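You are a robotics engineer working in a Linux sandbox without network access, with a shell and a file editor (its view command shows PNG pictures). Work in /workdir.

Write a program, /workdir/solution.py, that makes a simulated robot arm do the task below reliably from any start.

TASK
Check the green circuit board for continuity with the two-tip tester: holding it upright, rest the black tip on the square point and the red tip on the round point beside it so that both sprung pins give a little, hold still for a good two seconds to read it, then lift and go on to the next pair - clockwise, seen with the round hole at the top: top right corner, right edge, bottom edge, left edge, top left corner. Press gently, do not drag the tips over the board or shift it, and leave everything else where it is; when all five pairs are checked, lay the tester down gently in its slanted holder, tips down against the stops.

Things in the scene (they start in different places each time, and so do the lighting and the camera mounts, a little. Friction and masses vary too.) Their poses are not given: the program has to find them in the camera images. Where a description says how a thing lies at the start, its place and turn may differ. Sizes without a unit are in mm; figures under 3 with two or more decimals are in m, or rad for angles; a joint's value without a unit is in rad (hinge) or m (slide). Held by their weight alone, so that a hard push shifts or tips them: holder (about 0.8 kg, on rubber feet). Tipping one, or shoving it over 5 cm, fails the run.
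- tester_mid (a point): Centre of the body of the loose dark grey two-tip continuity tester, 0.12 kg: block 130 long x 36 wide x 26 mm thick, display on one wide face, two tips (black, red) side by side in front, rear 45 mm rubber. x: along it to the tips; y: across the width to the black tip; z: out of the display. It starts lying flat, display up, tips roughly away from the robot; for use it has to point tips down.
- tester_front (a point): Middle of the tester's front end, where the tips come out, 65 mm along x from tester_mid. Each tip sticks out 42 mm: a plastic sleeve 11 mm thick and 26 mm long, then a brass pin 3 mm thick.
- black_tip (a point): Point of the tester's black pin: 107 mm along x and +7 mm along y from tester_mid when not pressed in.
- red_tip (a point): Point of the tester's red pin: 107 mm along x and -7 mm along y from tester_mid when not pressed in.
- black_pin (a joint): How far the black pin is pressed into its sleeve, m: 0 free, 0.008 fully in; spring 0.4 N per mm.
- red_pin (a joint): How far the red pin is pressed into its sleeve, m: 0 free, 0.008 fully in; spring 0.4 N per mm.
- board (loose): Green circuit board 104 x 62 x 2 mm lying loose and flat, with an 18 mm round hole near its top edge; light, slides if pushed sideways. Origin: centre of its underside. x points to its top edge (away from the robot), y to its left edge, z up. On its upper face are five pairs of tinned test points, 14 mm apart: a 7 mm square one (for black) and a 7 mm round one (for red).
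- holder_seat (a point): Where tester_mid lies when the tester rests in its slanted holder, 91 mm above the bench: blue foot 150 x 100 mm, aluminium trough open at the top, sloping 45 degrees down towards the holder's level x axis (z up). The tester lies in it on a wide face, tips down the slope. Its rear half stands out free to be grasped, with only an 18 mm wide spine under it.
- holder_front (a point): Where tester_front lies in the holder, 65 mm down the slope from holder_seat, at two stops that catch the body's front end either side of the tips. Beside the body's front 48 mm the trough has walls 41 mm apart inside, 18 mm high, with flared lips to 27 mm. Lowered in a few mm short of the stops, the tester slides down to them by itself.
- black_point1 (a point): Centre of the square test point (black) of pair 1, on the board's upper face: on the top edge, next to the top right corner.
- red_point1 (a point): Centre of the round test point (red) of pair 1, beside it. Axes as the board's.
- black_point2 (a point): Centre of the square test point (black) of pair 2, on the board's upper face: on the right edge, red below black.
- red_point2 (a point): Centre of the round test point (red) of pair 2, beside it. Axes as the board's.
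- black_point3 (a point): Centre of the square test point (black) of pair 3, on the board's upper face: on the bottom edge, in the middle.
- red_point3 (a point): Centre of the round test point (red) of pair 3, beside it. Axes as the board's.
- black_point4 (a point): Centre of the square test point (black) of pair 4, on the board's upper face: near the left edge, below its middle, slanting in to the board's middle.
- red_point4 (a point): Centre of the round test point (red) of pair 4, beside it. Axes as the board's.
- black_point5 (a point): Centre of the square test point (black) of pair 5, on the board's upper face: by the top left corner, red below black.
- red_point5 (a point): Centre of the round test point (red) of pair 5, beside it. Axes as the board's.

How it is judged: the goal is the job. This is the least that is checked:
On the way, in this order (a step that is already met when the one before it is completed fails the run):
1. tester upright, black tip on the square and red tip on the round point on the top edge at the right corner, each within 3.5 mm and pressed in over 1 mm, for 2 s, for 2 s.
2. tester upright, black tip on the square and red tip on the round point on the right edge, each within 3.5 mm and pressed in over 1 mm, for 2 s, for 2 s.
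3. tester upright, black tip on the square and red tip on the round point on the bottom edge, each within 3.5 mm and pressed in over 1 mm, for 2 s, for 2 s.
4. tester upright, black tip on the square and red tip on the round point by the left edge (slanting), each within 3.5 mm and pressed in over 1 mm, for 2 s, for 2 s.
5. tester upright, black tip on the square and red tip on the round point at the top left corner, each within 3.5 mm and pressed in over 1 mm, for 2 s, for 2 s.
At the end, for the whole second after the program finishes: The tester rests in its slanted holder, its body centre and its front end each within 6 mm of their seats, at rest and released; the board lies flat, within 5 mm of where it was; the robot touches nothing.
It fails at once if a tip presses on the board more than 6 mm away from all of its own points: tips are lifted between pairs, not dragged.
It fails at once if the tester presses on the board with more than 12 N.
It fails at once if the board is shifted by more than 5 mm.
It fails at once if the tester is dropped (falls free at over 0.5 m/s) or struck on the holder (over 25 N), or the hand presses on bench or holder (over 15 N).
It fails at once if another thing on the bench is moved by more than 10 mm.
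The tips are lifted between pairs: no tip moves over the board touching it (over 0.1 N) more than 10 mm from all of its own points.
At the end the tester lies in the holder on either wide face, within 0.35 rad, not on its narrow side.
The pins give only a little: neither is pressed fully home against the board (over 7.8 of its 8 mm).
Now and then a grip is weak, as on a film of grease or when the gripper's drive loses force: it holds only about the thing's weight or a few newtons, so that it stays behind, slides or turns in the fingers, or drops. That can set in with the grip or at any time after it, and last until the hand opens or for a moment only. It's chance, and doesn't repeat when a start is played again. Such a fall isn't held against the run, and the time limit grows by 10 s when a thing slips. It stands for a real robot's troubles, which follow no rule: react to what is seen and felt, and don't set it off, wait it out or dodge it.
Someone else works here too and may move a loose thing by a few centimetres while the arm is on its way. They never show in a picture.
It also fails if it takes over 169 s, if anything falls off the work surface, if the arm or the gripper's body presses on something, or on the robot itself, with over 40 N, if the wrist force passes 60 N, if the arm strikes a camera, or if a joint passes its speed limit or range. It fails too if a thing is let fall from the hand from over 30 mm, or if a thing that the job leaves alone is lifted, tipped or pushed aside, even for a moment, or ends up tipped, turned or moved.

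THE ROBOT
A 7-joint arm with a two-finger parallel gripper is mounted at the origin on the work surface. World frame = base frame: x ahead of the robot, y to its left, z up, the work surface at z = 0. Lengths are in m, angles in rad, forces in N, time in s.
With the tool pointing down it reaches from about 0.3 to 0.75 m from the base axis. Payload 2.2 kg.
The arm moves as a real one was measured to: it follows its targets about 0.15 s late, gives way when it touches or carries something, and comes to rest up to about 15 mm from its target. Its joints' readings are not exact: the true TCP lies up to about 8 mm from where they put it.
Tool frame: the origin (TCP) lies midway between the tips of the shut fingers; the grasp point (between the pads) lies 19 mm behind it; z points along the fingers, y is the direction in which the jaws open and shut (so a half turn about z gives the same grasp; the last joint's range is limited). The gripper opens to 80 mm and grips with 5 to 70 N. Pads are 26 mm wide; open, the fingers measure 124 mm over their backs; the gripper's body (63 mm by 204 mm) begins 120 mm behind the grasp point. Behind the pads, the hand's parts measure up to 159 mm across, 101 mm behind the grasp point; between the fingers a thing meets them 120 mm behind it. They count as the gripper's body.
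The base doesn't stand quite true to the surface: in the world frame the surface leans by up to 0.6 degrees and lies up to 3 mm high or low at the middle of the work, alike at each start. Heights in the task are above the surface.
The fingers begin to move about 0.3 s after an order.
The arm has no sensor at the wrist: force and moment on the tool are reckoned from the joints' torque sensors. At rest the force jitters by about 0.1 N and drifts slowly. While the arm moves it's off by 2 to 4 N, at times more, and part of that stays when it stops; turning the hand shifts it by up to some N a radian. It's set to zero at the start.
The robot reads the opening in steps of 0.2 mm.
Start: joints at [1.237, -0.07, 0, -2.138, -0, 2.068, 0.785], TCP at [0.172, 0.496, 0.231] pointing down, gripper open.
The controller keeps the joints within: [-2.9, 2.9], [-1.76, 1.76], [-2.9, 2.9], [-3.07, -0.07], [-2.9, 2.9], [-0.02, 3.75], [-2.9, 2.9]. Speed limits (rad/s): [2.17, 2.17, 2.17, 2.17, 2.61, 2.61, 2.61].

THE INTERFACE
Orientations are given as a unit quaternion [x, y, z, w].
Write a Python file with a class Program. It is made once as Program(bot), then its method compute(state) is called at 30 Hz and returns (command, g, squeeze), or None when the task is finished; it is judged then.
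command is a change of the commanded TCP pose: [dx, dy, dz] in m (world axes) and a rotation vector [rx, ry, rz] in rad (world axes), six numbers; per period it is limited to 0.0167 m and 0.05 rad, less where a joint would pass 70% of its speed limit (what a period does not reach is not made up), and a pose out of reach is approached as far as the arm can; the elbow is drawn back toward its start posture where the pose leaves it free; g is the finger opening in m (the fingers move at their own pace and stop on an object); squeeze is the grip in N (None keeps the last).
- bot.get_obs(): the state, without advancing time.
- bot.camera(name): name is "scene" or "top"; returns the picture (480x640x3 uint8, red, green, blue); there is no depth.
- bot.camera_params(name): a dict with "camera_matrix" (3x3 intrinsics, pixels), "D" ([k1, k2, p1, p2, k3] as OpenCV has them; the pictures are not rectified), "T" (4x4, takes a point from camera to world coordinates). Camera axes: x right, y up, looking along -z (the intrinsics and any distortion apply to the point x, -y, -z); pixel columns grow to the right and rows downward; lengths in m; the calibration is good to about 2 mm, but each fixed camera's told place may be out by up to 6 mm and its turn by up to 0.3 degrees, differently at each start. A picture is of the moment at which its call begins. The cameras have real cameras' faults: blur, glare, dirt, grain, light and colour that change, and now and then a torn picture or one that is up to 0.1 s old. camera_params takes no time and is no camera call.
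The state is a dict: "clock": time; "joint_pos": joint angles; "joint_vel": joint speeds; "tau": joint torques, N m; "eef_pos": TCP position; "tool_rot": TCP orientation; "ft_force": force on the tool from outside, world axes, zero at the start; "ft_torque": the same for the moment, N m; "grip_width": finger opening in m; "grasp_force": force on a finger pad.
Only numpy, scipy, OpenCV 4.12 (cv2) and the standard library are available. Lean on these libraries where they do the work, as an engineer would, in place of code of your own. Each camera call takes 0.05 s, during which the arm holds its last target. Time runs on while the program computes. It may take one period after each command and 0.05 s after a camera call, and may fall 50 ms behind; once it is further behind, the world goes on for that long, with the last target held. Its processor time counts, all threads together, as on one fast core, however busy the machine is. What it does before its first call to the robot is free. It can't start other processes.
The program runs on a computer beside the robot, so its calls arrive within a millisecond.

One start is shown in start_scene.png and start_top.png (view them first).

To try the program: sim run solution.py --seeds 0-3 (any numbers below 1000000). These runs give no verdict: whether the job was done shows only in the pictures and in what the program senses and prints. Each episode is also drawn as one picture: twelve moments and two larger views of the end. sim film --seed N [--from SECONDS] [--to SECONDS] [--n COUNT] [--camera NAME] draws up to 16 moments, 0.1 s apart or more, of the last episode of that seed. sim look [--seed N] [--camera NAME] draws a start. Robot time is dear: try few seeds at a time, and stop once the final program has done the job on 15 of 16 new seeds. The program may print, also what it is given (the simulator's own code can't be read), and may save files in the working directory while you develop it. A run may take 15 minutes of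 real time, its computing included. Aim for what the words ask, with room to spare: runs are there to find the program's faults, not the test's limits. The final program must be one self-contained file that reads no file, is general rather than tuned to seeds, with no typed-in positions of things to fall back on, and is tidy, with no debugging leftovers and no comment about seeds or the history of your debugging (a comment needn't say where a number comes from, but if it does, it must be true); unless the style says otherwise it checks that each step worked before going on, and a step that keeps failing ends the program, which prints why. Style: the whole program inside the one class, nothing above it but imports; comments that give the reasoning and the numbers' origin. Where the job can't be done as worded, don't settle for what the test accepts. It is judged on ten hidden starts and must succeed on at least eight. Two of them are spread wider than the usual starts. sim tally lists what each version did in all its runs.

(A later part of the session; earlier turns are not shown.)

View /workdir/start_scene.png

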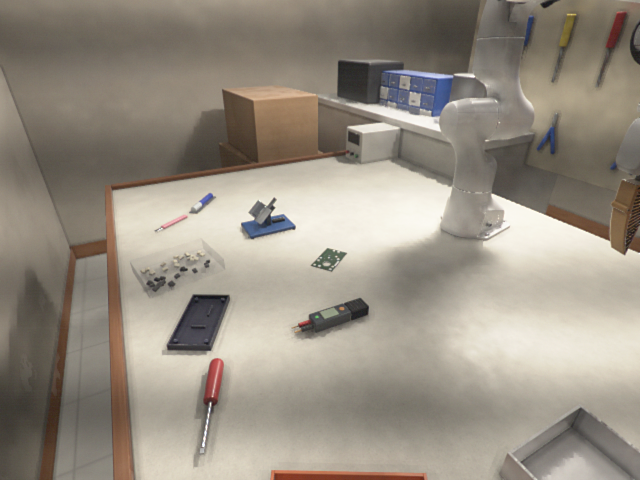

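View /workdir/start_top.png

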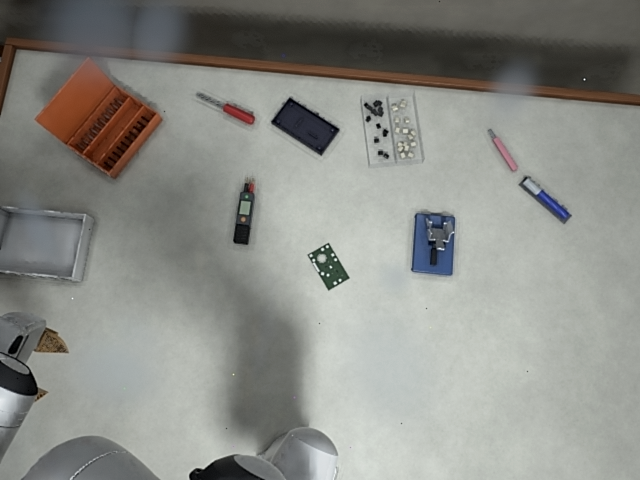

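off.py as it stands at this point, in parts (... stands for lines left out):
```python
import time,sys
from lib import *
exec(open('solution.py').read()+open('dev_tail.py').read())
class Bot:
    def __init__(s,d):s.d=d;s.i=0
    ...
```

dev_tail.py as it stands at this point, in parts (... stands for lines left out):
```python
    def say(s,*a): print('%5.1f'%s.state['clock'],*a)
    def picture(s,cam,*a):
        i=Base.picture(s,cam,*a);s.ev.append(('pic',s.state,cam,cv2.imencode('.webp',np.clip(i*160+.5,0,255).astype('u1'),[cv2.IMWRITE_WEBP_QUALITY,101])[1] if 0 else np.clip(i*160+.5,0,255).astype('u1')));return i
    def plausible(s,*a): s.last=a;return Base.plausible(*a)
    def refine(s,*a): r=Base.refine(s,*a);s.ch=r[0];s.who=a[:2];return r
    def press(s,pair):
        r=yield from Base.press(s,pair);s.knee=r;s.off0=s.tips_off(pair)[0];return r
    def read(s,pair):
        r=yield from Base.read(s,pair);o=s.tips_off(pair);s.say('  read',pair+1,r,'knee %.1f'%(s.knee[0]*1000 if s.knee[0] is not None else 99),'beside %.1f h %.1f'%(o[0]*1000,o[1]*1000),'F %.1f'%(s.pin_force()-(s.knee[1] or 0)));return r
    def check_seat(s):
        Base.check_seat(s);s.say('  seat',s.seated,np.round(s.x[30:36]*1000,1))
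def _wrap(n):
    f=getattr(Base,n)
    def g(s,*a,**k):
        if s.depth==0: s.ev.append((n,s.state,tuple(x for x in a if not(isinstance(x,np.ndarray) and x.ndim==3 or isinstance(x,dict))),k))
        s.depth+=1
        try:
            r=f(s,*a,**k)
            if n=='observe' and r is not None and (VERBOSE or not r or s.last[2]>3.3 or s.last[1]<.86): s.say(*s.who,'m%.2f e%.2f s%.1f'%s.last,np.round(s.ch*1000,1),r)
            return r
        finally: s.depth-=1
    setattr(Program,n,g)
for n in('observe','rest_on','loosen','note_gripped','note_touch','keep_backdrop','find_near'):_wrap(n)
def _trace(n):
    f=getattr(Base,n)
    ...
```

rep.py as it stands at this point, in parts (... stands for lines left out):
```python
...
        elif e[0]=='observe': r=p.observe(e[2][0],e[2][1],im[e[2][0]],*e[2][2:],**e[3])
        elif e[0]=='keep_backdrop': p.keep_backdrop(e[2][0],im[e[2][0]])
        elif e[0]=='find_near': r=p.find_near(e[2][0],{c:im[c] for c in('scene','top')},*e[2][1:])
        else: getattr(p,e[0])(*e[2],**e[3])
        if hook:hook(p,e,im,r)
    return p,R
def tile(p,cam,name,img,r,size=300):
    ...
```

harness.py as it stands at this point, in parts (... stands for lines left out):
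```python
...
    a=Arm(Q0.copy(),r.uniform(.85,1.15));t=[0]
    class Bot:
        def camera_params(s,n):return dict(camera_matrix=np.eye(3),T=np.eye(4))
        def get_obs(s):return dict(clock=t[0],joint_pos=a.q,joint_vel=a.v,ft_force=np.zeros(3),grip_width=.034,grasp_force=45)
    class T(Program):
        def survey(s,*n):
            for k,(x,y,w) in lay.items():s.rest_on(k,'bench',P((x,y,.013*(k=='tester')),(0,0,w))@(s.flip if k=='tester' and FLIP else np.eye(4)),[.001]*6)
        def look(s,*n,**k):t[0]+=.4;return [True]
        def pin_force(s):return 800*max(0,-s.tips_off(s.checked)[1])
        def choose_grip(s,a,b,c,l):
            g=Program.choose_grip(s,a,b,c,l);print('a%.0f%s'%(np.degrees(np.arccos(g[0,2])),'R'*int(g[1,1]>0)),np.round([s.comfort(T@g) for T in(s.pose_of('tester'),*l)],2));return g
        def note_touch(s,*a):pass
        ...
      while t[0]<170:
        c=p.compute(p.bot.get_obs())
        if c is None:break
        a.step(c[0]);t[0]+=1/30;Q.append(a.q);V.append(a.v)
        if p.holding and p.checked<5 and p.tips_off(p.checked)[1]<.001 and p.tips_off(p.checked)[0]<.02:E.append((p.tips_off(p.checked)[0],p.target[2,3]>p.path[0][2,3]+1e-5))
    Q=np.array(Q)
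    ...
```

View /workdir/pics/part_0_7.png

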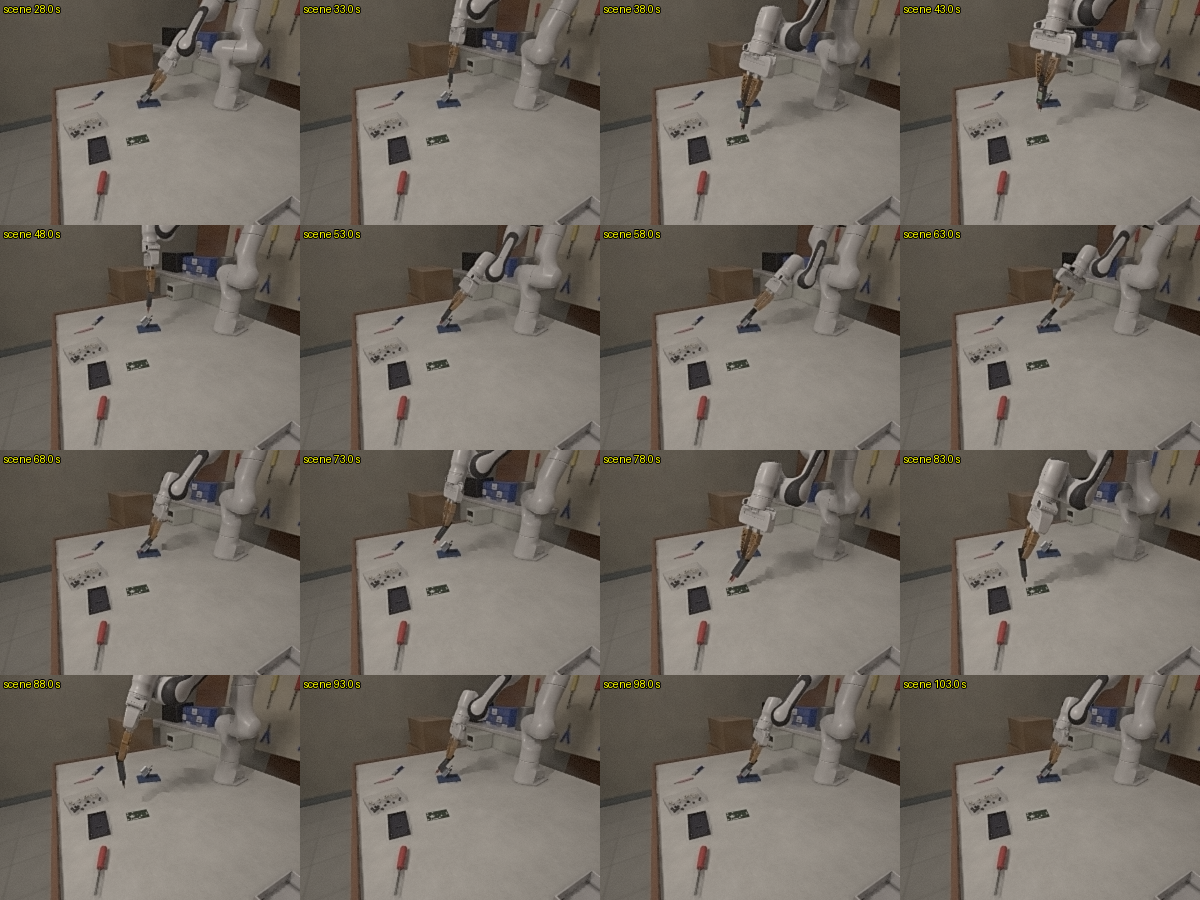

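```bash
cd /workdir; cat > cal2.py <<'E'
from rep import *
from multiprocessing import Pool
PT=dict(w=18,h=13,c=2,rw=18,rh=13,rc=2,fx=64.5,ex=-64.5,rx=-20,d0=6.5,d1=40.5,dw=12,dz=14,bx=-6.6,br=5.9,bz=14.5,lx=52.5,lr=4,lz=14.5,sr=5.9,sl=91,pr=1.6,pl=107)
def mk(s,p):
    model,black={"faces":[],"colours":[],"middle":.05,"noise":(.0004,.008)},(.13,.13,.13)
    L=s.pose(turn=np.full(3,2*np.pi/3/np.sqrt(3)))
    def sec(w,h,c):c=max(c,.05);return np.array([(w,c-h),(w,h-c),(w-c,h),(c-w,h),(-w,h-c),(-w,c-h),(c-w,-h),(w-c,-h)])
    s.add_prism(model,sec(p['w'],p['h'],p['c']),p['rx'],p['fx'],(.3,.3,.32),L);s.add_prism(model,sec(p['rw'],p['rh'],p['rc']),p['ex'],p['rx'],black,L)
    z=lambda k:max(p[k],p['h']+.05)
    s.add_marks(model,[s.oblong(p['d0'],p['d1'],-p['dw'],p['dw'])],z('dz'),(.75,.85,.7));s.add_marks(model,[s.polygon(p['bx'],0,p['br'])],z('bz'),(.95,.6,.35));s.add_marks(model,[s.polygon(p['lx'],0,p['lr'])],z('lz'),(.4,.8,.45))
    for y,c in((7,black),(-7,(.75,.22,.22))):
        s.add_prism(model,s.polygon(y,0,p['sr'],10),p['fx'],p['sl'],c,L,True);s.add_prism(model,s.polygon(y,0,p['pr'],6),p['sl'],p['pl'],(.75,.62,.4),L,True)
    return model
views=[]
def hook(p,e,im,r):
    if e[0]=='observe' and r and e[2][1]=='tester' and p.rests['tester'][0]=='hand' and p.tips_off(0)[1]>.005:
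        cam=e[2][0];C=p.seen_from(cam,'tester');K=p.lens[cam];b=p.window('tester',C,K,8);sh,co,n=p.draw('tester',C,K,b);cv=sh.sum(2);hid=p.hidden(cam,'tester',b,p.nearest(n,cv));part=np.s_[b[1]:b[3],b[0]:b[2]]
        bd=p.backdrop[cam][part]+.05;I=im[cam][part];B=bd*p.paint_over(I/bd,(cv2.dilate(cv,np.ones((5,5)))==0)&~hid)
        views.append(dict(cam=cam,C=C,K=K,b=b,I=I,B=B,u=(cv2.dilate(cv,np.ones((5,5)))>0)&~hid,d=np.zeros(5)))
for k in eval(sys.argv[1]):P,_=replay(k,hook=hook)
print(len(views));names=list(PT);p=dict(PT);cv2.setNumThreads(1)
def lin(a):
    v,p,wp=a
    def pz(d):return P.moved(v['C'],(d[0],d[1],0))@P.pose((.05,0,0),d[2:])@P.pose((-.05,0,0))
    def cov(p,d):
        P.models['tester']=m=mk(P,p);l,_=P.raster('tester',pz(d),v['K'],v['b'],4);return l,np.array(m['colours'])
    l,c0=cov(p,v['d']);h,w=v['u'].shape
    A=np.stack([P.blur(cv2.resize((l==i).astype('f4'),(w,h),interpolation=cv2.INTER_AREA),.6) for i in range(len(c0))],2);u=v['u'];a_=A[u];Y=(v['I']-(1-A.sum(2,keepdims=True))*v['B'])[u]
    c=np.linalg.solve(a_.T@a_+.3*np.eye(len(c0)),a_.T@Y+.3*c0);lut=np.r_[np.c_[c,np.ones(len(c))],np.zeros((1,4))].astype('f4')
    def im(p,d):
        F=P.blur(cv2.resize(lut[cov(p,d)[0]],(w,h),interpolation=cv2.INTER_AREA),.6);return F[...,:3]+(1-F[...,3:])*v['B']
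    F=im(p,v['d']);r=(v['I']-F)[u];W=1/np.sqrt(1+(r**2).sum(1,keepdims=True)/.1**2)
    J=[(im(p,v['d']+e)-im(p,v['d']-e))/2/e.max() for e in np.diag([5e-4,5e-4,.02,.015,.015])]+[cv2.Laplacian(F,-1),F-P.blur(F,1.5)]
    if wp:J+=[(im({**p,n:p[n]+.5},v['d'])-im({**p,n:p[n]-.5},v['d'])) for n in names]
    J=np.stack([(j[u]*W).ravel() for j in J],1);H=J.T@J;g=J.T@(r*W).ravel();H[2:5,2:5]+=np.eye(3)*200;g[2:5]-=200*v['d'][2:];return H,g,(r*r*W*W).sum()
with Pool(4) as pool:
  for it in range(9):
    wp=it>=2;R=pool.map(lin,[(v,p,wp) for v in views]);dp=np.zeros(len(names) if wp else 0)
    if wp:
        f=lambda RR:(sum(h[7:,7:]-h[7:,:7]@np.linalg.solve(h[:7,:7],h[:7,7:]) for h,g,_ in RR),sum(g[7:]-h[7:,:7]@np.linalg.solve(h[:7,:7],g[:7]) for h,g,_ in RR))
        H,G=f(R);pr=np.array([20 if n=='pl' else .3 for n in names]);dp=np.clip(1.4*np.linalg.solve(H+np.diag(pr),G-pr*np.array([p[n]-PT[n] for n in names])*.3),-1,1)
        for n,d in zip(names,dp):p[n]+=d
    for v,(h,g,_) in zip(views,R):v['d']+=np.linalg.solve(h[:7,:7],g[:7]-h[:7,7:]@dp)[:5]
    print(round(sum(r[2] for r in R),1),{n:round(float(x),1) for n,x in p.items()} if it>6 else '')
print(np.std([v['d'] for v in views],0)*1000)
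E
export OMP_NUM_THREADS=1 OPENBLAS_NUM_THREADS=1; time python3 cal2.py "(0,2,3)"
```

```text
56
200.8 
193.7 
191.3 
167.2 
162.7 
161.2 
160.5 
160.1 {'w': 17.1, 'h': 12.6, 'c': 1.5, 'rw': 17.7, 'rh': 12.1, 'rc': 1.7, 'fx': 63.4, 'ex': -63.6, 'rx': -19.9, 'd0': 6.3, 'd1': 40.7, 'dw': 12.2, 'dz': 13.2, 'bx': -6.6, 'br': 5.7, 'bz': 13.7, 'lx': 52.4, 'lr': 4.0, 'lz': 13.8, 'sr': 4.8, 'sl': 90.1, 'pr': 1.1, 'pl': 107.0}
160.0 {'w': 17.1, 'h': 12.6, 'c': 1.4, 'rw': 17.8, 'rh': 12.0, 'rc': 1.8, 'fx': 63.4, 'ex': -63.5, 'rx': -19.8, 'd0': 6.3, 'd1': 40.7, 'dw': 12.2, 'dz': 13.2, 'bx': -6.6, 'br': 5.8, 'bz': 13.7, 'lx': 52.4, 'lr': 4.0, 'lz': 13.8, 'sr': 4.7, 'sl': 90.1, 'pr': 1.1, 'pl': 107.0}
[0.35573825 0.57614316 8.03830852 5.14185333 5.43890875]

real	1m53.487s
user	4m30.667s
sys	0m1.808s
```

```bash
cd /workdir; python3 - <<'E'
s=open('cal2.py').read()
s=s.replace("views.append(dict(cam=cam,C=C,K=K,b=b,I=I,B=B,","views.append(dict(cam=cam,C=C,K=K,b=b,I=I**GAM,B=B**GAM,").replace("views=[]","views=[];GAM=float(sys.argv[2])")
s=s.replace("return l,np.array(m['colours'])","return l,np.array(m['colours'])**GAM")
s=s.replace("    c=np.linalg.solve(a_.T@a_+.3*np.eye(len(c0)),a_.T@Y+.3*c0)","    w0=1/GAM/(v['I'][u].mean(1,keepdims=True)+.03)**(1-1/GAM)\n    c=np.linalg.solve(a_.T@(a_*w0**2)+.3*np.eye(len(c0)),a_.T@(Y*w0**2)+.3*c0)")
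s=s.replace("W=1/np.sqrt(1+(r**2).sum(1,keepdims=True)/.1**2)","W=w0/np.sqrt(1+((r*w0)**2).sum(1,keepdims=True)/.1**2)")
open('cal2.py','w').write(s)
E
export OMP_NUM_THREADS=1 OPENBLAS_NUM_THREADS=1; time python3 cal2.py "(0,2,3)" 2.2
```

```text
56
166.9 
162.3 
161.2 
153.6 
152.8 
152.8 
152.8 
153.2 {'w': 17.3, 'h': 12.7, 'c': 1.2, 'rw': 18.0, 'rh': 12.8, 'rc': 1.9, 'fx': 63.7, 'ex': -63.7, 'rx': -19.7, 'd0': 6.6, 'd1': 40.4, 'dw': 11.9, 'dz': 13.2, 'bx': -6.7, 'br': 5.6, 'bz': 13.7, 'lx': 52.3, 'lr': 3.9, 'lz': 13.8, 'sr': 5.2, 'sl': 90.3, 'pr': 1.1, 'pl': 107.0}
153.1 {'w': 17.3, 'h': 12.6, 'c': 1.2, 'rw': 18.0, 'rh': 12.8, 'rc': 1.9, 'fx': 63.7, 'ex': -63.7, 'rx': -19.7, 'd0': 6.6, 'd1': 40.4, 'dw': 11.9, 'dz': 13.2, 'bx': -6.7, 'br': 5.6, 'bz': 13.7, 'lx': 52.3, 'lr': 3.9, 'lz': 13.8, 'sr': 5.2, 'sl': 90.3, 'pr': 1.1, 'pl': 107.0}
[0.38577957 0.62273786 7.52155    6.04990419 5.31379685]

real	1m50.223s
user	4m19.958s
sys	0m1.247s
```

```bash
cd /workdir; cat > ed.py <<'E'
from edlib import *
e=Ed('solution.py')
# vision in linear light
e.span('''        rays = np.dstack''','''        hidden, trust''','''        rays = np.dstack([*np.mgrid[part][::-1], np.ones(image[part].shape[:2])]) @ np.linalg.inv(K).T
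        # The lens mixes light, not picture values, so the drawing is made in light.
        light = image[part] ** self.GAMMA
        backdrop = np.ones_like(light)
        if name == "tester" and cam in self.backdrop:
            backdrop = (self.backdrop[cam][part] + .05) ** self.GAMMA
''')
e.rep("        hidden, trust = None, 1\n","        hidden = None\n")
e.rep("self.paint_over(image[part] / backdrop, (cv2.dilate(cover, rim) == 0) & ~hidden)","self.paint_over(np.minimum(light / backdrop, 3), (cv2.dilate(cover, rim) == 0) & ~hidden)")
e.rep("self.blur(image[part], softness)","self.blur(light, softness)")
e.span('''            # The faces' colours by''','''            # How the drawing''','''            # The faces' colours by least squares, drawn gently towards the model's. Misfits are counted in
            # picture values, and large ones (shadows, glints) for little.
            scale = (seen[used].mean(1, keepdims=True) + .03) ** (1 / self.GAMMA - 1) / self.GAMMA
            A, wanted = shares[used] * scale, (seen - (1 - cover) * behind)[used] * scale
            trust = np.ones((len(A), 1))
            for _ in range(2):
                pull = (.3 + 2 * softness) * np.eye(len(colours))
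                shades = np.linalg.solve(A.T @ (A * trust) + pull, A.T @ (wanted * trust) + pull @ colours ** self.GAMMA)
                misfit = wanted - A @ shades
                trust = 1 / (1 + (misfit ** 2).sum(1, keepdims=True) / .15 ** 2)

''')
e.rep("* np.sqrt(trust)[..., None]).reshape(-1, 7)","* (scale * np.sqrt(trust))[..., None]).reshape(-1, 7)")
e.rep("explained = 1 - (misfit ** 2).sum() / (((seen - behind)[used] ** 2).sum() + 1e-6)","contrast = seen[used] ** (1 / self.GAMMA) - behind[used] ** (1 / self.GAMMA)\n        explained = 1 - (misfit ** 2).sum() / ((contrast ** 2).sum() + 1e-6)")
e.rep("    FINE = 4 ","    GAMMA = 2.2                   # light = picture value ** GAMMA\n    FINE = 4 ")
e.span("        section = np.array","        for y, colour",'''        for (w, h, c), start, end, colour in (((17.4, 12.7, 1.2), -19.7, 63.8, (.3, .3, .32)), ((18, 12.9, 1.9), -63.8, -19.7, black)):
            section = np.array([(w, c - h), (w, h - c), (w - c, h), (c - w, h)])   # with edges rounded by c
            self.add_prism(model, np.vstack([section, -section]), start, end, colour, lengthwise)
        self.add_marks(model, [self.oblong(6.6, 40.4, -12, 12)], 13.2, (.75, .85, .7))   # display
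        self.add_marks(model, [self.polygon(-6.7, 0, 5.6)], 13.7, (.95, .6, .35))        # button
        self.add_marks(model, [self.polygon(52.3, 0, 3.9)], 13.7, (.4, .8, .45))         # lamp
''')
e.rep("5.9, 10), 64.5, 91,","5.3, 10), 63.8, 90.5,");e.rep("1.6, 6), 91, 107","1.4, 6), 90.5, 107")
e.rep("self.oblong(-51.8, 51.8, -30.8, 30.8)","self.oblong(-52, 52, -31, 31)")
# verdicts
e.rep('''        """Fit a thing in a picture and tell the filter. True if it is as expected, False if not, None if hidden."""''','''        """Fit a thing in a picture: "seen" (and the filter is told), "moved", "unclear" or "hidden"."""''')
e.rep('''        if found is None:
            return None
        # What''','''        if found is None:
            return "hidden"
        # What''')
e.rep('''        if not self.plausible(found[0], explained, surprise):
            return False
''','''        verdict = self.verdict(found[0], explained, surprise)
        if verdict != "seen":
            return verdict
''')
e.span('''        return True

    @staticmethod
    def plausible''','''    @staticmethod
    def likeliest''','''        return verdict

    @staticmethod
    def verdict(match, explained, surprise):
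        """From the coarse match, the share of contrast explained, and the standard deviations from the expected."""
        if surprise > 4.5:
            return "moved" if explained > .85 else "unclear"
        return "seen" if match > .3 and explained > .7 else "unclear"

''')
e.rep('''if any([self.observe(cam, name, image, 4) for cam, image in images.items()]):''','''if "seen" in [self.observe(cam, name, image, 4) for cam, image in images.items()]:''')
e.rep('''if not any([self.observe(cam, name, image, 10) for cam, image in images.items()]):''','''if "seen" not in [self.observe(cam, name, image, 10) for cam, image in images.items()]:''')
e.span("    def look","    def keep_backdrop",'''    def look(self, name, images=None):
        """True if a thing is where it is thought to be, False if not, None if it is hidden."""
        saved = self.x, self.P.copy()
        verdicts = [self.observe(cam, name, image) for cam, image in (images or self.pictures()).items()]
        if "moved" in verdicts:
            self.x, self.P = saved
            return False
        return True if "seen" in verdicts else False if "unclear" in verdicts else None

''')
e.rep('''    def pictures(self):
        return {cam: self.picture(cam) for cam in ("scene", "top")}''','''    def pictures(self, cams=("scene", "top")):
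        return {cam: self.picture(cam) for cam in cams}''')
e.span("    def note_touch","    # ----",'''    def coordinate(self, viewer, axis, point):
        """How one coordinate of a point of the tester, seen from viewer, changes with the state."""
        rotation = self.seen_from(viewer, "tester")[axis, :3]
        return np.r_[rotation, np.cross(point, rotation)] @ self.sensitivity(viewer, "tester")

    def note_felt(self, H, error, spread):
        """Touch has shown the quantity H x to be greater than was thought, by error +- spread."""
        gain = self.P @ H / (H @ self.P @ H + spread ** 2)
        self.x, self.P = self.x + gain * error, self.P - np.outer(gain, H @ self.P)

''')
# motion
e.rep("min(3.1 - q[5], (-.6","min(3.1 - q[5], (1.8 - abs(q[4])) / 2, (-.6")
e.rep("2.4 * np.sqrt(length), 1.3 * np.sqrt(angle), .2)","3.2 * np.sqrt(length), 1.3 * np.sqrt(angle), .2)")
e.rep(".9 * self.FRICTION",".85 * self.FRICTION")
e.span("    def settle","    def feel_to",'''    def settle(self, within=.001, patience=1.2):
        """Wait until the arm is at its target and nearly still."""
        yield from self.wait(.2)
        for _ in range(round(patience / self.DT)):
            error = self.gap(self.target @ self.point, self.tcp @ self.point)
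            if np.linalg.norm(error[:3]) < within and np.abs(self.state["joint_vel"][1::2]).max() < 8 * within:
                break
            yield
        # Whatever the controller has cut off commands is by now in the trim; take it out of the books.
        back = np.linalg.inv(self.point)
        self.sent.extend([self.moved(T @ self.point, -self.trim[:3], -self.trim[3:]) @ back for T in self.sent])
        self.trim[:] = 0

''')
e.rep('''        return -torque[1] /''','''        # 1.25: against the pins' known springs the plain value reads a fifth low.
        return -1.25 * torque[1] /''')
e.rep("min(.45, *(","min(.3, *(");e.rep("(np.pi, .35)","(np.pi, .25)")
e.span("    def check_grip","    def lift_off",'''    def grip_is_true(self, images=None):
        """Look at the held tester. The filter is left a little play for what its model of the arm leaves out."""
        self.loosen("tester", [.0004, .0004, .0004, .002, .004, .002])
        return self.look("tester", images) is not False

    def check_grip(self, images=None):
        if not self.grip_is_true(images):
            raise self.Mishap("the tester has moved in the fingers")

''')
e.span("        # Someone may shift it","        else:\n            raise self.Mishap(\"the tester does not stay",'''        # Someone may shift it meanwhile, so look again from close by until it is found under the hand.
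        for _ in range(4):
            expected = self.pose_of("tester")
            yield from self.go(self.moved(expected @ grip, (0, 0, .036)), speed=.2, spin=.6)
            yield from self.settle(.003)
            if not (self.look("tester") or self.find_on_bench("tester")):
                raise self.Mishap("the tester is no longer where it was")
            off = self.gap(self.pose_of("tester"), expected)
            if np.linalg.norm(off[:3]) < .005 and abs(off[5]) < .05:
                break
''')
e.rep("@ grip, .018, 4.5)","@ grip, .02, 4.5)")
e.rep("self.choose_grip((20, 25, 15, 30, 10, 35, 40), -.022, 0,","self.choose_grip((15, 10, 20, 25, 30), -.015, 0,")
e.span("    def lay_in_holder","    def check_seat",'''    def lay_in_holder(self):
        if self.look("holder", self.pictures(["top"])) is False:
            self.find_on_bench("holder")
        yield from self.rise()
        yield from self.travel(self.hand_in_holder(-.015, 0, .035))
        for _ in range(3):
            yield from self.go(self.hand_in_holder(-.01, 0, .035), speed=.15, spin=.5)
            yield from self.settle(.0015)
            if self.grip_is_true():
                break
            if not self.find_in_hand():
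                raise self.Mishap("the tester's pose in the fingers cannot be made out")
        yield from self.go(self.hand_in_holder(-.005, 0, .032))
        yield from self.lower_into_trough()
        face = self.face_up()
        yield from self.open_hand()
        self.rest_on("tester", "holder", self.seat @ face, self.IN_HOLDER)
        yield from self.go(self.pose_of("hand") @ self.pose((0, 0, -.06)), speed=.15)
        yield from self.settle(.003)
        self.check_seat()

    def face_up(self):
        """The side of the tester on which the hand is has to be uppermost in the holder."""
        return np.eye(4) if self.grip()[2, 2] < .1 else self.flip

    def hand_in_holder(self, along, aside, above):
        """The TCP pose with the tester this far from its seat, in the trough's axes."""
        return self.hand_for(self.pose_of("holder") @ self.seat @ self.pose((along, aside, above)) @ self.face_up())

    def lower_into_trough(self):
        """Down to the floor, 5 mm short of the stops. One camera cannot tell the last few mm sideways,
        so if the tester meets a flared lip, the hand goes the way that it is pushed."""
        axes = (self.pose_of("holder") @ self.seat)[:3, :3]
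        place = np.array([-.005, 0, .032])
        free = self.state["ft_force"] @ axes
        for _ in range(round(6 / self.DT)):
            self.target = self.to_readings(self.hand_in_holder(*place))
            yield
            push = self.state["ft_force"] @ axes - free
            _, aside, above = (np.linalg.inv(self.seat) @ self.seen_from("holder", "tester"))[:3, 3]
            if above < .007 and push[2] > 3 or above < -.004:
                self.stay()
                # It now lies on the floor and between walls that leave 2.5 mm on each side.
                floor = self.seat[:3, 2] @ [self.coordinate("holder", axis, np.zeros(3)) for axis in range(3)]
                self.note_felt(floor, -above, .002)
                self.note_felt(self.coordinate("holder", 1, np.zeros(3)), np.clip(aside, -.001, .001) - aside, .002)
                return
            if push[2] > 2.5:
                place[:2] += np.array([-.001, .003 * np.clip(push[1], -3, 3)]) * self.DT
            elif push[2] < 1.5:
                free += .05 * push   # the reading wanders while the arm moves
            place[2] -= (.018 if above > .006 else .01) * np.clip(1 - push[2] / 6, -1, 1) * self.DT
        raise self.Mishap("the tester caught on the holder")

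''')
e.rep('''        if self.look("tester") != [True]:
            raise''','''        if not self.look("tester"):
            raise''')
e.rep('''if self.look("tester") == [True]:''','''if self.look("tester"):''')
e.rep('''        return self.find_near("tester", self.pictures(), turns, [.012, .0005, .008, .005, .12, .005])''','''        found = self.find_near("tester", self.pictures(), turns, [.012, .0005, .008, .005, .12, .005])
        self.steer(self.grip() @ self.to_tips)
        return found''')
e.rep('''            self.steer(self.grip() @ self.to_tips)
            return
''','''            if self.comfort(self.hand_in_holder(0, 0, 0)) < -.4:
                raise RuntimeError("the tester has turned so far in the fingers that the arm cannot lay it down")
            return
''')
e.rep('''    def check_board(self, cams=("scene", "top")):''','''    def check_board(self, images=None):''')
e.rep('''self.look("board", cams=cams) != [False]''','''self.look("board", images) is not False''')
e.rep('''        self.check_board()
        yield from self.rise()''','''        yield from self.rise()''')
e.rep('''        yield from self.lift_off(self.pose_of("holder")''','''        self.check_board()
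        yield from self.lift_off(self.pose_of("holder")''')
e.span("    def press","    # ------------------------------------------------------------------ the job",'''    def press(self, pair):
        """Lower the tips until the pins have given by DEPTH; True if they were felt to touch.

        The force is level until the touch and then climbs at the springs' rate. The height of the touch
        is that knee, weighed up from what the filter expects and from two measures of the force."""
        H = self.coordinate("board", 2, self.to_tips[:3, 3])
        expected = np.sqrt(H @ self.P @ H + .0008 ** 2)
        knees = np.arange(-.008, .0081, .0001)
        prior = 4 * np.log1p((knees / expected) ** 2 / 3)   # long-tailed, for a tester that has slipped
        shoulder, wrist = [], []
        start, step = self.target, np.array([0, 0, -.007 * self.DT])
        for i in range(1, round((self.tips_off(pair)[1] + .009) / -step[2])):
            self.target = self.moved(start, step * i)
            yield
            height = self.tips_off(pair)[1]
            springs = self.PIN_SPRINGS * np.maximum(knees - height, 0)
            wrist.append(self.state["ft_force"][2] - springs)
            if i > 12 and self.state["joint_vel"][1] > .002:   # its friction is steady only while it turns
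                shoulder.append(self.shoulder_force() - springs)
            # Each measure wanders by so many N over so many periods.
            misfit = sum(np.var(rest, axis=0) * len(rest) / (wander ** 2 * periods)
                         for rest, wander, periods in ((shoulder, .3, 6), (wrist, .7, 10)) if rest)
            belief = np.exp(((misfit + prior).min() - misfit - prior) / 2)
            knee = np.average(knees, weights=belief)
            # The arm is about 1.8 mm behind its target, and will make that up.
            if knee - height > self.DEPTH - .0018 and misfit[0] - misfit[belief.argmax()] > 2:
                lowered = (start @ self.point)[2, 3] - (self.tcp @ self.point)[2, 3]
                self.target = self.moved(start, (0, 0, knee - self.DEPTH - height - lowered))
                self.note_felt(H, -knee, .0004 if len(shoulder) > 15 else .0008)
                return True
        return False

    def read(self, pair):
        """Press on a pair and hold still. True if tips and pins were right from start to end."""
        if not (yield from self.press(pair)):
            return False
        until = self.state["clock"] + self.READ_TIME
        yield from self.wait(.5)
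        if self.tips_off(pair)[0] > .0022:
            return False
        force = self.state["ft_force"][2]
        while self.state["clock"] < until - .2:
            yield
        self.check_grip(self.pictures(["scene"]))
        beside, height = self.tips_off(pair)
        return beside < .0026 and -.0062 < height < -.002 and abs(self.state["ft_force"][2] - force) < 2

    def ease_off(self):
        """Lift, at first very slowly: as the joints turn back, their friction jerks the tips sideways."""
        start = self.target
        for t in np.arange(self.DT, 1.3, self.DT):
            self.target = self.moved(start, (0, 0, .003 * t ** 2 + .002 * t ** 4))
            yield
        yield from self.go(self.moved(self.pose_of("hand"), (0, 0, .014)))

    def check_pair(self, pair):
        for _ in range(4):
            # Higher for the first touch, while the height is less sure.
            hover = self.HOVER + (.003 if pair == 0 else 0)
            yield from self.go(self.over(pair, hover), spin=1.3)
            yield from self.settle(patience=2.5)
            images = self.pictures(["scene"])
            if not self.check_board(images):
                yield from self.go(self.moved(self.pose_of("hand"), (0, 0, .01)))
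                continue
            self.check_grip(images)
            yield from self.go(self.over(pair, hover - .001))
            good = yield from self.read(pair)
            yield from self.ease_off()
            if good:
                return
        raise self.Mishap(f"the tips will not sit properly on pair {pair + 1}")

''')
e.rep("HOVER = 0.014 ","HOVER = 0.012 ");e.rep("READ_TIME = 2.6","READ_TIME = 2.5")
e.save()
e=Ed('dev_tail.py')
e.rep("def plausible(s,*a): s.last=a;return Base.plausible(*a)","def verdict(s,*a): s.last=a;return Base.verdict(*a)")
e.span("    def press","    def check_seat",'''    def read(s,pair):
        s.felt=None;f0=s.state['ft_force'][2]
        r=yield from Base.read(s,pair);o=s.tips_off(pair);s.say('  read',pair+1,r,'knee',s.felt,'beside %.1f h %.1f'%(o[0]*1000,o[1]*1000),'F %.1f'%(s.state['ft_force'][2]-f0));return r
    def lower_into_trough(s):
        s.fl=[];yield from Base.lower_into_trough(s);s.say('  trough',s.fl)
    def choose_grip(s,a,b,c,l):
        g=Base.choose_grip(s,a,b,c,l);s.say('  a%.0f%s'%(np.degrees(np.arccos(g[0,2])),'R'*int(g[1,1]>0)),np.round([s.comfort(T@g) for T in(s.pose_of('tester'),*l)],2));return g
''')
e.rep("if n=='observe' and r is not None and (VERBOSE or not r or","if n=='note_felt':s.felt='%.1f/%.1f'%(-a[1]*1000,a[2]*1000);s.fl.append(s.felt)\n            if n=='observe' and r!='hidden' and (VERBOSE or r!='seen' or")
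e.rep("'note_touch'","'note_felt'");e.rep("s.recs=[]","s.recs=[];s.fl=[]")
e.save()
e=Ed('rep.py')
e.rep("        else: getattr","        elif e[0]=='note_touch':p.note_felt(p.coordinate('board',2,p.to_tips[:3,3]),-e[2][0],.0005 if abs(e[2][0])<.002 else 1)\n        else: getattr")
e.rep("        if hook:hook","        if e[0]=='observe':r={'seen':True,'hidden':None}.get(r,False)\n        if hook:hook")
e.save()
e=Ed('harness.py')
e.rep("t[0]+=.4;return [True]","t[0]+=.2;return True\n        def picture(s,*a):t[0]+=.15")
e.rep("        def pin_force(s):return 800*max(0,-s.tips_off(s.checked)[1])\n","        def shoulder_force(s):return 800*max(0,-s.tips_off(s.checked)[1])\n")
e.rep("def note_touch","def note_felt")
e.rep("ft_force=np.zeros(3)","ft_force=F[0]");e.rep(";t=[0]",";t=[0];F=[np.zeros(3)]")
e.rep("t[0]+=1/30;","t[0]+=1/30;F[0]=np.array([0,0,800*max(0,-p.tips_off(0)[1]) if p.holding else 0]);")
e.save()
E
python3 ed.py; cat > stat.py <<'E'
from rep import *
for k in eval(sys.argv[1]):
    S=[]
    class T(Program):
        def verdict(s,*a):s.last=a;return Program.verdict(*a)
        def refine(s,*a):r=Program.refine(s,*a);s.ch=r[0];return r
    def hook(p,e,im,r):
        if e[0]=='observe' and r is not None:
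            S.append((e[2][0],e[2][1],*p.last))
            if p.last[2]>3.3 or not r:print(' %.1f'%p.state['clock'],e[2],np.round(p.last,2),np.round(p.ch*1000,1))
    p,R=replay(k,T,hook)
    for c in('scene','top'):
        for n in('tester','board','holder'):
            a=np.array([s[2:] for s in S if s[:2]==(c,n)]);print(k,c,n,len(a),a.mean(0).round(2),a.min(0).round(2)[:2],a[:,2].max().round(1))
    print(np.round(p.x[30:]*1000,1))
E
mv stat.py st.py; export OMP_NUM_THREADS=1 OPENBLAS_NUM_THREADS=1; python3 st.py "(0,1,2,3)"
```

```bash
cd /workdir; export OMP_NUM_THREADS=1 OPENBLAS_NUM_THREADS=1; python3 harness.py 0 32
```

```text
 0.7 ('scene', 'tester', 10) [0.92 0.99 5.52] [  4.5  11.7   7.6   2.5 -22.8  40.3]
0 scene tester 21 [0.88 0.97 1.35] [0.82 0.91] 5.5
0 scene board 6 [0.95 0.99 0.47] [0.93 0.99] 1.1
0 scene holder 1 [0.81 0.96 3.28] [0.81 0.96] 3.3
0 top tester 8 [0.84 0.91 1.57] [0.65 0.82] 2.9
0 top board 1 [0.87 0.98 0.57] [0.87 0.98] 0.6
0 top holder 1 [0.75 0.96 1.93] [0.75 0.96] 1.9
[  1.2   0.7   1.9  -1.1 -11.2   3.    1.3   0.4  -3.1  -5.    2.1  -5.1  -3.6]
1 scene tester 18 [0.89 0.98 1.19] [0.85 0.97] 2.6
1 scene board 1 [0.96 0.99 1.07] [0.96 0.99] 1.1
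1 scene holder 8 [0.87 0.98 2.32] [0.86 0.98] 2.7
1 top tester 4 [0.9  0.93 1.74] [0.88 0.9 ] 2.2
1 top board 1 [0.91 0.98 0.52] [0.91 0.98] 0.5
1 top holder 2 [0.87 0.98 1.24] [0.87 0.98] 1.5
[ 0.3 -0.2 -0.4  1.2 -1.9  1.1  0.1  1.2  3.6 -1.7  6.2 -1.7 -1.6]
2 scene tester 25 [0.9  0.97 1.26] [0.73 0.81] 3.0
2 scene board 10 [0.95 0.98 0.88] [0.89 0.96] 1.1
2 scene holder 3 [0.82 0.96 2.  ] [0.81 0.95] 2.2
2 top tester 4 [0.83 0.91 2.  ] [0.79 0.87] 2.3
2 top board 2 [0.9  0.98 0.84] [0.9  0.98] 1.1
2 top holder 3 [0.81 0.97 1.86] [0.74 0.96] 2.4
[ -1.   -0.2   0.2   3.8 -32.2  20.   -4.8   3.4   0.2  -2.3   2.8  -4.2   0.4]
 0.7 ('top', 'holder', 10) [0.77 0.98 6.3 ] [ -5.8 -15.4  76.2  71.   39.1  25.5]
 10.0 ('scene', 'tester') [0.89 0.92 7.05] [ 5.5 20.4  5.3 -4.2 -1.1  5.7]
 10.3 ('top', 'tester') [0.78 0.35 1.54] [-9.7  9.2 38.7 -0.9  0.1  3.1]
 12.5 ('top', 'tester') [0.8  0.32 2.7 ] [-34.9  32.  137.    0.   -0.9  -2.2]
 73.4 ('top', 'tester') [0.64 0.68 3.7 ] [-142.3  -49.5  111.1   -0.8    7.8   -1.4]
 79.7 ('scene', 'tester') [0.94 1.   3.6 ] [-1.9 -1.5 -6.2  8.9 13.8 11. ]
 93.5 ('scene', 'tester') [0.95 0.99 3.57] [  7.1 -10.4  11.2  -6.3 -15.9  12.3]
 132.4 ('top', 'holder') [0.78 0.98 4.67] [ -8.2 -19.5  71.6  42.9  27.6   8.1]
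 143.3 ('top', 'tester') [ 0.61 -1.73  0.82] [-13.8  -5.4  11.4  -0.1   0.5   8.7]
3 scene tester 30 [0.93 0.97 1.65] [0.88 0.89] 7.0
3 scene board 7 [0.89 0.96 1.12] [0.8  0.93] 1.5
3 scene holder 7 [0.39 0.82 1.13] [0.36 0.8 ] 1.7
3 top tester 8 [0.69 0.39 1.93] [ 0.57 -1.73] 3.7
3 top board 2 [0.92 0.97 0.69] [0.89 0.97] 0.7
3 top holder 3 [0.78 0.98 4.65] [0.77 0.98] 6.3
[ -0.6   0.5  -1.2  10.5 -12.3   6.9  -4.6   0.4  -1.6  -2.6   1.4  -6.7   0.1]
```

```text
 0 t 88 q3 0.2 q4 -2.41..-1.13 q5 0.8 q6 2.79 q7 -1.0..2.5 v 1.2 e 0.5 1.8 [ 0.51 -0.09 -0.63] [0.57 0.37 0.17] [ 0.56 -0.3   0.43] a75 [0.33 0.24] a15 [0.48 0.48 0.64] ok 
 1 t 90 q3 0.6 q4 -2.41..-1.04 q5 0.8 q6 2.75 q7 -0.9..2.8 v 1.4 e 0.4 1.5 [ 0.65 -0.07  0.58] [ 0.48 -0.26  0.52] [ 0.5   0.3  -0.62] a75 [0.39 0.45] a15 [0.23 0.17 0.31] ok 
 2 t 91 q3 0.6 q4 -2.81..-1.80 q5 1.1 q6 2.81 q7 -1.0..2.8 v 1.2 e 0.7 1.1 [ 0.52  0.08 -0.53] [ 0.53  0.33 -0.5 ] [ 0.42 -0.25  0.11] a75 [0.5 0.5] a15 [0.34 0.51 0.32] ok 
 3 t 90 q3 0.4 q4 -2.55..-1.06 q5 0.6 q6 2.86 q7 0.5..1.9 v 1.2 e 0.9 1.1 [0.51 0.08 0.11] [ 0.44  0.27 -0.03] [ 0.44 -0.34 -0.52] a80 [0.25 0.24] a30 [0.31 0.3  0.6 ] ok 
 4 t 92 q3 0.4 q4 -2.51..-1.20 q5 0.8 q6 2.83 q7 -0.7..2.8 v 1.2 e 0.8 1.8 [ 0.56  0.11 -0.54] [0.53 0.25 0.48] [ 0.45 -0.37 -0.02] a80 [0.27 0.28] a20 [0.37 0.38 0.41] ok 
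 5 t 90 q3 0.5 q4 -2.70..-1.42 q5 1.0 q6 2.76 q7 -1.3..2.5 v 1.3 e 0.6 1.5 [ 0.62  0.01 -0.28] [ 0.43  0.25 -0.15] [ 0.42 -0.21  0.5 ] a85 [0.34 0.53] a10 [0.37 0.32 0.46] ok 
 6 t 90 q3 0.4 q4 -2.42..-1.58 q5 0.7 q6 2.77 q7 -0.4..2.6 v 1.2 e 0.6 0.7 [ 0.53 -0.02 -0.16] [ 0.6  -0.31  0.28] [ 0.48  0.33 -0.51] a75 [0.45 0.43] a20 [0.56 0.39 0.6 ] ok 
 7 t 93 q3 0.3 q4 -2.41..-1.30 q5 1.2 q6 2.91 q7 -2.8..2.7 v 1.4 e 0.7 1.0 [ 0.64  0.07 -0.36] [ 0.47  0.36 -0.79] [ 0.58 -0.35 -0.11] a55R [0.49 0.27] a10 [0.22 0.29 0.41] ok 
 8 t 89 q3 0.3 q4 -2.81..-0.81 q5 1.3 q6 3.03 q7 -0.7..1.8 v 1.7 e 0.4 0.7 [ 0.66 -0.03  0.38] [ 0.58  0.26 -0.1 ] [ 0.49 -0.22 -0.1 ] a80 [0.4  0.32] a15 [0.09 0.08 0.32] ok 
 9 t 87 q3 0.5 q4 -2.42..-1.42 q5 0.9 q6 2.78 q7 -1.2..1.8 v 1.3 e 0.5 1.3 [0.52 0.03 0.36] [ 0.55 -0.37  0.58] [ 0.6   0.21 -0.15] a60 [0.48 0.34] a25 [0.36 0.36 0.55] ok 
10 t 93 q3 0.3 q4 -2.47..-0.71 q5 0.8 q6 2.88 q7 -0.9..2.7 v 1.2 e 0.7 2.1 [ 0.5   0.08 -0.46] [0.51 0.2  0.3 ] [ 0.59 -0.28  0.45] a80 [0.22 0.13] a15 [0.48 0.53 0.47] ok 
11 t 95 q3 0.6 q4 -2.54..-1.17 q5 1.1 q6 2.83 q7 0.7..2.8 v 1.2 e 0.6 1.0 [ 0.56  0.03 -0.61] [ 0.45 -0.37 -0.69] [0.44 0.38 0.07] a80 [0.27 0.27] a15 [0.36 0.44 0.31] ok 
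12 t 89 q3 0.4 q4 -2.42..-1.22 q5 1.0 q6 2.76 q7 -1.3..2.6 v 1.4 e 0.5 0.8 [ 0.65 -0.06 -0.42] [0.48 0.22 0.27] [ 0.43 -0.37  0.34] a85 [0.35 0.37] a10 [0.41 0.25 0.41] ok 
13 t 90 q3 0.5 q4 -2.41..-1.37 q5 0.9 q6 2.79 q7 -1.4..2.7 v 1.3 e 0.7 1.1 [ 0.63  0.08 -0.31] [0.43 0.38 0.18] [ 0.41 -0.37  0.48] a80 [0.32 0.48] a10 [0.47 0.3  0.45] ok 
14 t 87 q3 0.5 q4 -2.42..-1.42 q5 1.1 q6 2.78 q7 -1.2..1.7 v 1.3 e 0.4 1.8 [0.53 0.05 0.47] [ 0.54 -0.29  0.42] [0.56 0.29 0.01] a60 [0.35 0.35] a25 [0.35 0.32 0.52] ok 
15 t 90 q3 0.3 q4 -2.41..-1.33 q5 0.9 q6 2.75 q7 -1.1..2.7 v 1.3 e 0.7 1.7 [ 0.62 -0.02 -0.59] [0.52 0.2  0.35] [ 0.48 -0.29  0.47] a85 [0.38 0.38] a15 [0.46 0.29 0.47] ok 
16 t 91 q3 0.3 q4 -2.47..-0.95 q5 1.0 q6 2.98 q7 -0.8..2.2 v 1.2 e 0.6 0.6 [ 0.55 -0.08 -0.2 ] [0.53 0.17 0.6 ] [ 0.59 -0.21  0.27] a75 [0.13 0.19] a15 [0.34 0.4  0.56] ok 
17 t 89 q3 0.3 q4 -2.60..-1.17 q5 1.3 q6 2.92 q7 0.8..2.7 v 1.8 e 0.7 0.9 [ 0.49  0.02 -0.17] [ 0.46  0.25 -0.11] [ 0.54 -0.34 -0.63] a65 [0.21 0.24] a30 [0.39 0.36 0.56] ok 
18 t 89 q3 0.3 q4 -2.51..-0.85 q5 0.6 q6 2.91 q7 0.7..2.4 v 1.4 e 0.5 1.0 [ 0.6  -0.04 -0.54] [0.59 0.29 0.23] [ 0.53 -0.29 -0.51] a75 [0.26 0.16] a25 [0.2  0.16 0.55] ok 
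19 t 91 q3 0.3 q4 -2.43..-1.16 q5 1.1 q6 2.73 q7 -1.2..2.7 v 1.3 e 0.7 1.7 [ 0.65 -0.04 -0.57] [0.48 0.33 0.45] [ 0.52 -0.26  0.4 ] a85 [0.41 0.27] a10 [0.36 0.29 0.33] ok 
20 t 92 q3 0.3 q4 -2.48..-1.14 q5 1.2 q6 2.84 q7 -2.8..1.9 v 1.3 e 0.6 1.2 [ 0.55 -0.07  0.03] [ 0.49  0.19 -0.64] [ 0.62 -0.33 -0.13] a55R [0.26 0.23] a20 [0.28 0.32 0.52] ok 
21 t 93 q3 0.5 q4 -2.57..-1.33 q5 1.1 q6 2.79 q7 -0.1..2.7 v 1.2 e 0.6 0.4 [ 0.58  0.06 -0.53] [ 0.53 -0.39 -0.12] [0.43 0.38 0.13] a75 [0.33 0.32] a15 [0.31 0.39 0.37] ok 
22 t 90 q3 0.3 q4 -2.42..-0.70 q5 0.5 q6 2.91 q7 0.2..1.7 v 1.2 e 0.5 1.6 [ 0.5  -0.08  0.2 ] [0.5  0.39 0.56] [ 0.59 -0.21 -0.01] a75 [0.2  0.12] a30 [0.41 0.33 0.54] ok 
23 t 92 q3 0.5 q4 -2.53..-1.34 q5 1.0 q6 2.75 q7 0.5..2.5 v 1.2 e 0.6 0.9 [ 0.59 -0.07 -0.5 ] [ 0.54 -0.36 -0.48] [ 0.46  0.34 -0.11] a80 [0.37 0.33] a15 [0.4  0.33 0.53] ok 
24 t 89 q3 0.5 q4 -2.64..-1.35 q5 0.6 q6 2.86 q7 -0.9..2.0 v 1.2 e 0.6 1.5 [0.54 0.03 0.01] [ 0.52 -0.3   0.6 ] [0.43 0.34 0.29] a75 [0.5  0.36] a25 [0.25 0.29 0.57] ok 
25 t 76 q3 0.7 q4 -2.74..-0.08 q5 1.1 q6 3.05 q7 -0.2..1.3 v 3.4 e 19.9 20.0 [ 0.46 -0.05 -0.17] [0.42 0.21 0.79] [ 0.58 -0.22 -0.39] a75 [0.05 0.11] a30 [0.36 0.41 0.59] At 76 s: the tips will not sit properly on pair 1. Stopped after 0 of 5 pairs: x 
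26 t 87 q3 0.3 q4 -2.61..-1.22 q5 0.5 q6 2.80 q7 0.5..1.6 v 1.2 e 0.5 1.5 [ 0.51 -0.09  0.28] [0.57 0.29 0.21] [ 0.45 -0.31 -0.45] a80 [0.37 0.29] a30 [0.3  0.32 0.52] ok 
27 t 91 q3 0.5 q4 -2.68..-1.27 q5 0.7 q6 2.82 q7 0.8..2.0 v 1.2 e 0.5 1.1 [ 0.52 -0.07 -0.23] [ 0.59 -0.34 -0.78] [0.45 0.26 0.43] a80 [0.44 0.34] a30 [0.28 0.26 0.59] ok 
28 t 93 q3 0.3 q4 -2.83..-1.01 q5 2.2 q6 3.22 q7 -1.3..2.8 v 4.7 e 0.6 1.0 [ 0.64  0.07 -0.61] [0.43 0.24 0.6 ] [ 0.61 -0.3   0.25] a65 [-0.35  0.18] a20 [0.48 0.2  0.36] ok 
29 t 86 q3 0.3 q4 -2.64..-1.04 q5 0.7 q6 2.82 q7 0.7..2.2 v 1.4 e 0.6 1.8 [ 0.56  0.01 -0.31] [ 0.44  0.17 -0.17] [ 0.49 -0.2  -0.38] a85 [0.3  0.25] a30 [0.29 0.19 0.56] ok 
30 t 90 q3 0.5 q4 -2.70..-1.29 q5 0.6 q6 2.80 q7 0.3..1.9 v 1.3 e 0.4 0.9 [ 0.55 -0.08  0.12] [ 0.56 -0.36 -0.28] [0.43 0.28 0.03] a80 [0.42 0.4 ] a25 [0.31 0.27 0.5 ] ok 
31 t 89 q3 0.4 q4 -2.42..-1.35 q5 0.7 q6 2.80 q7 0.1..2.5 v 1.2 e 0.7 1.4 [ 0.47  0.05 -0.04] [ 0.54  0.18 -0.72] [ 0.45 -0.39 -0.3 ] a70 [0.44 0.32] a30 [0.4  0.39 0.58] ok
```

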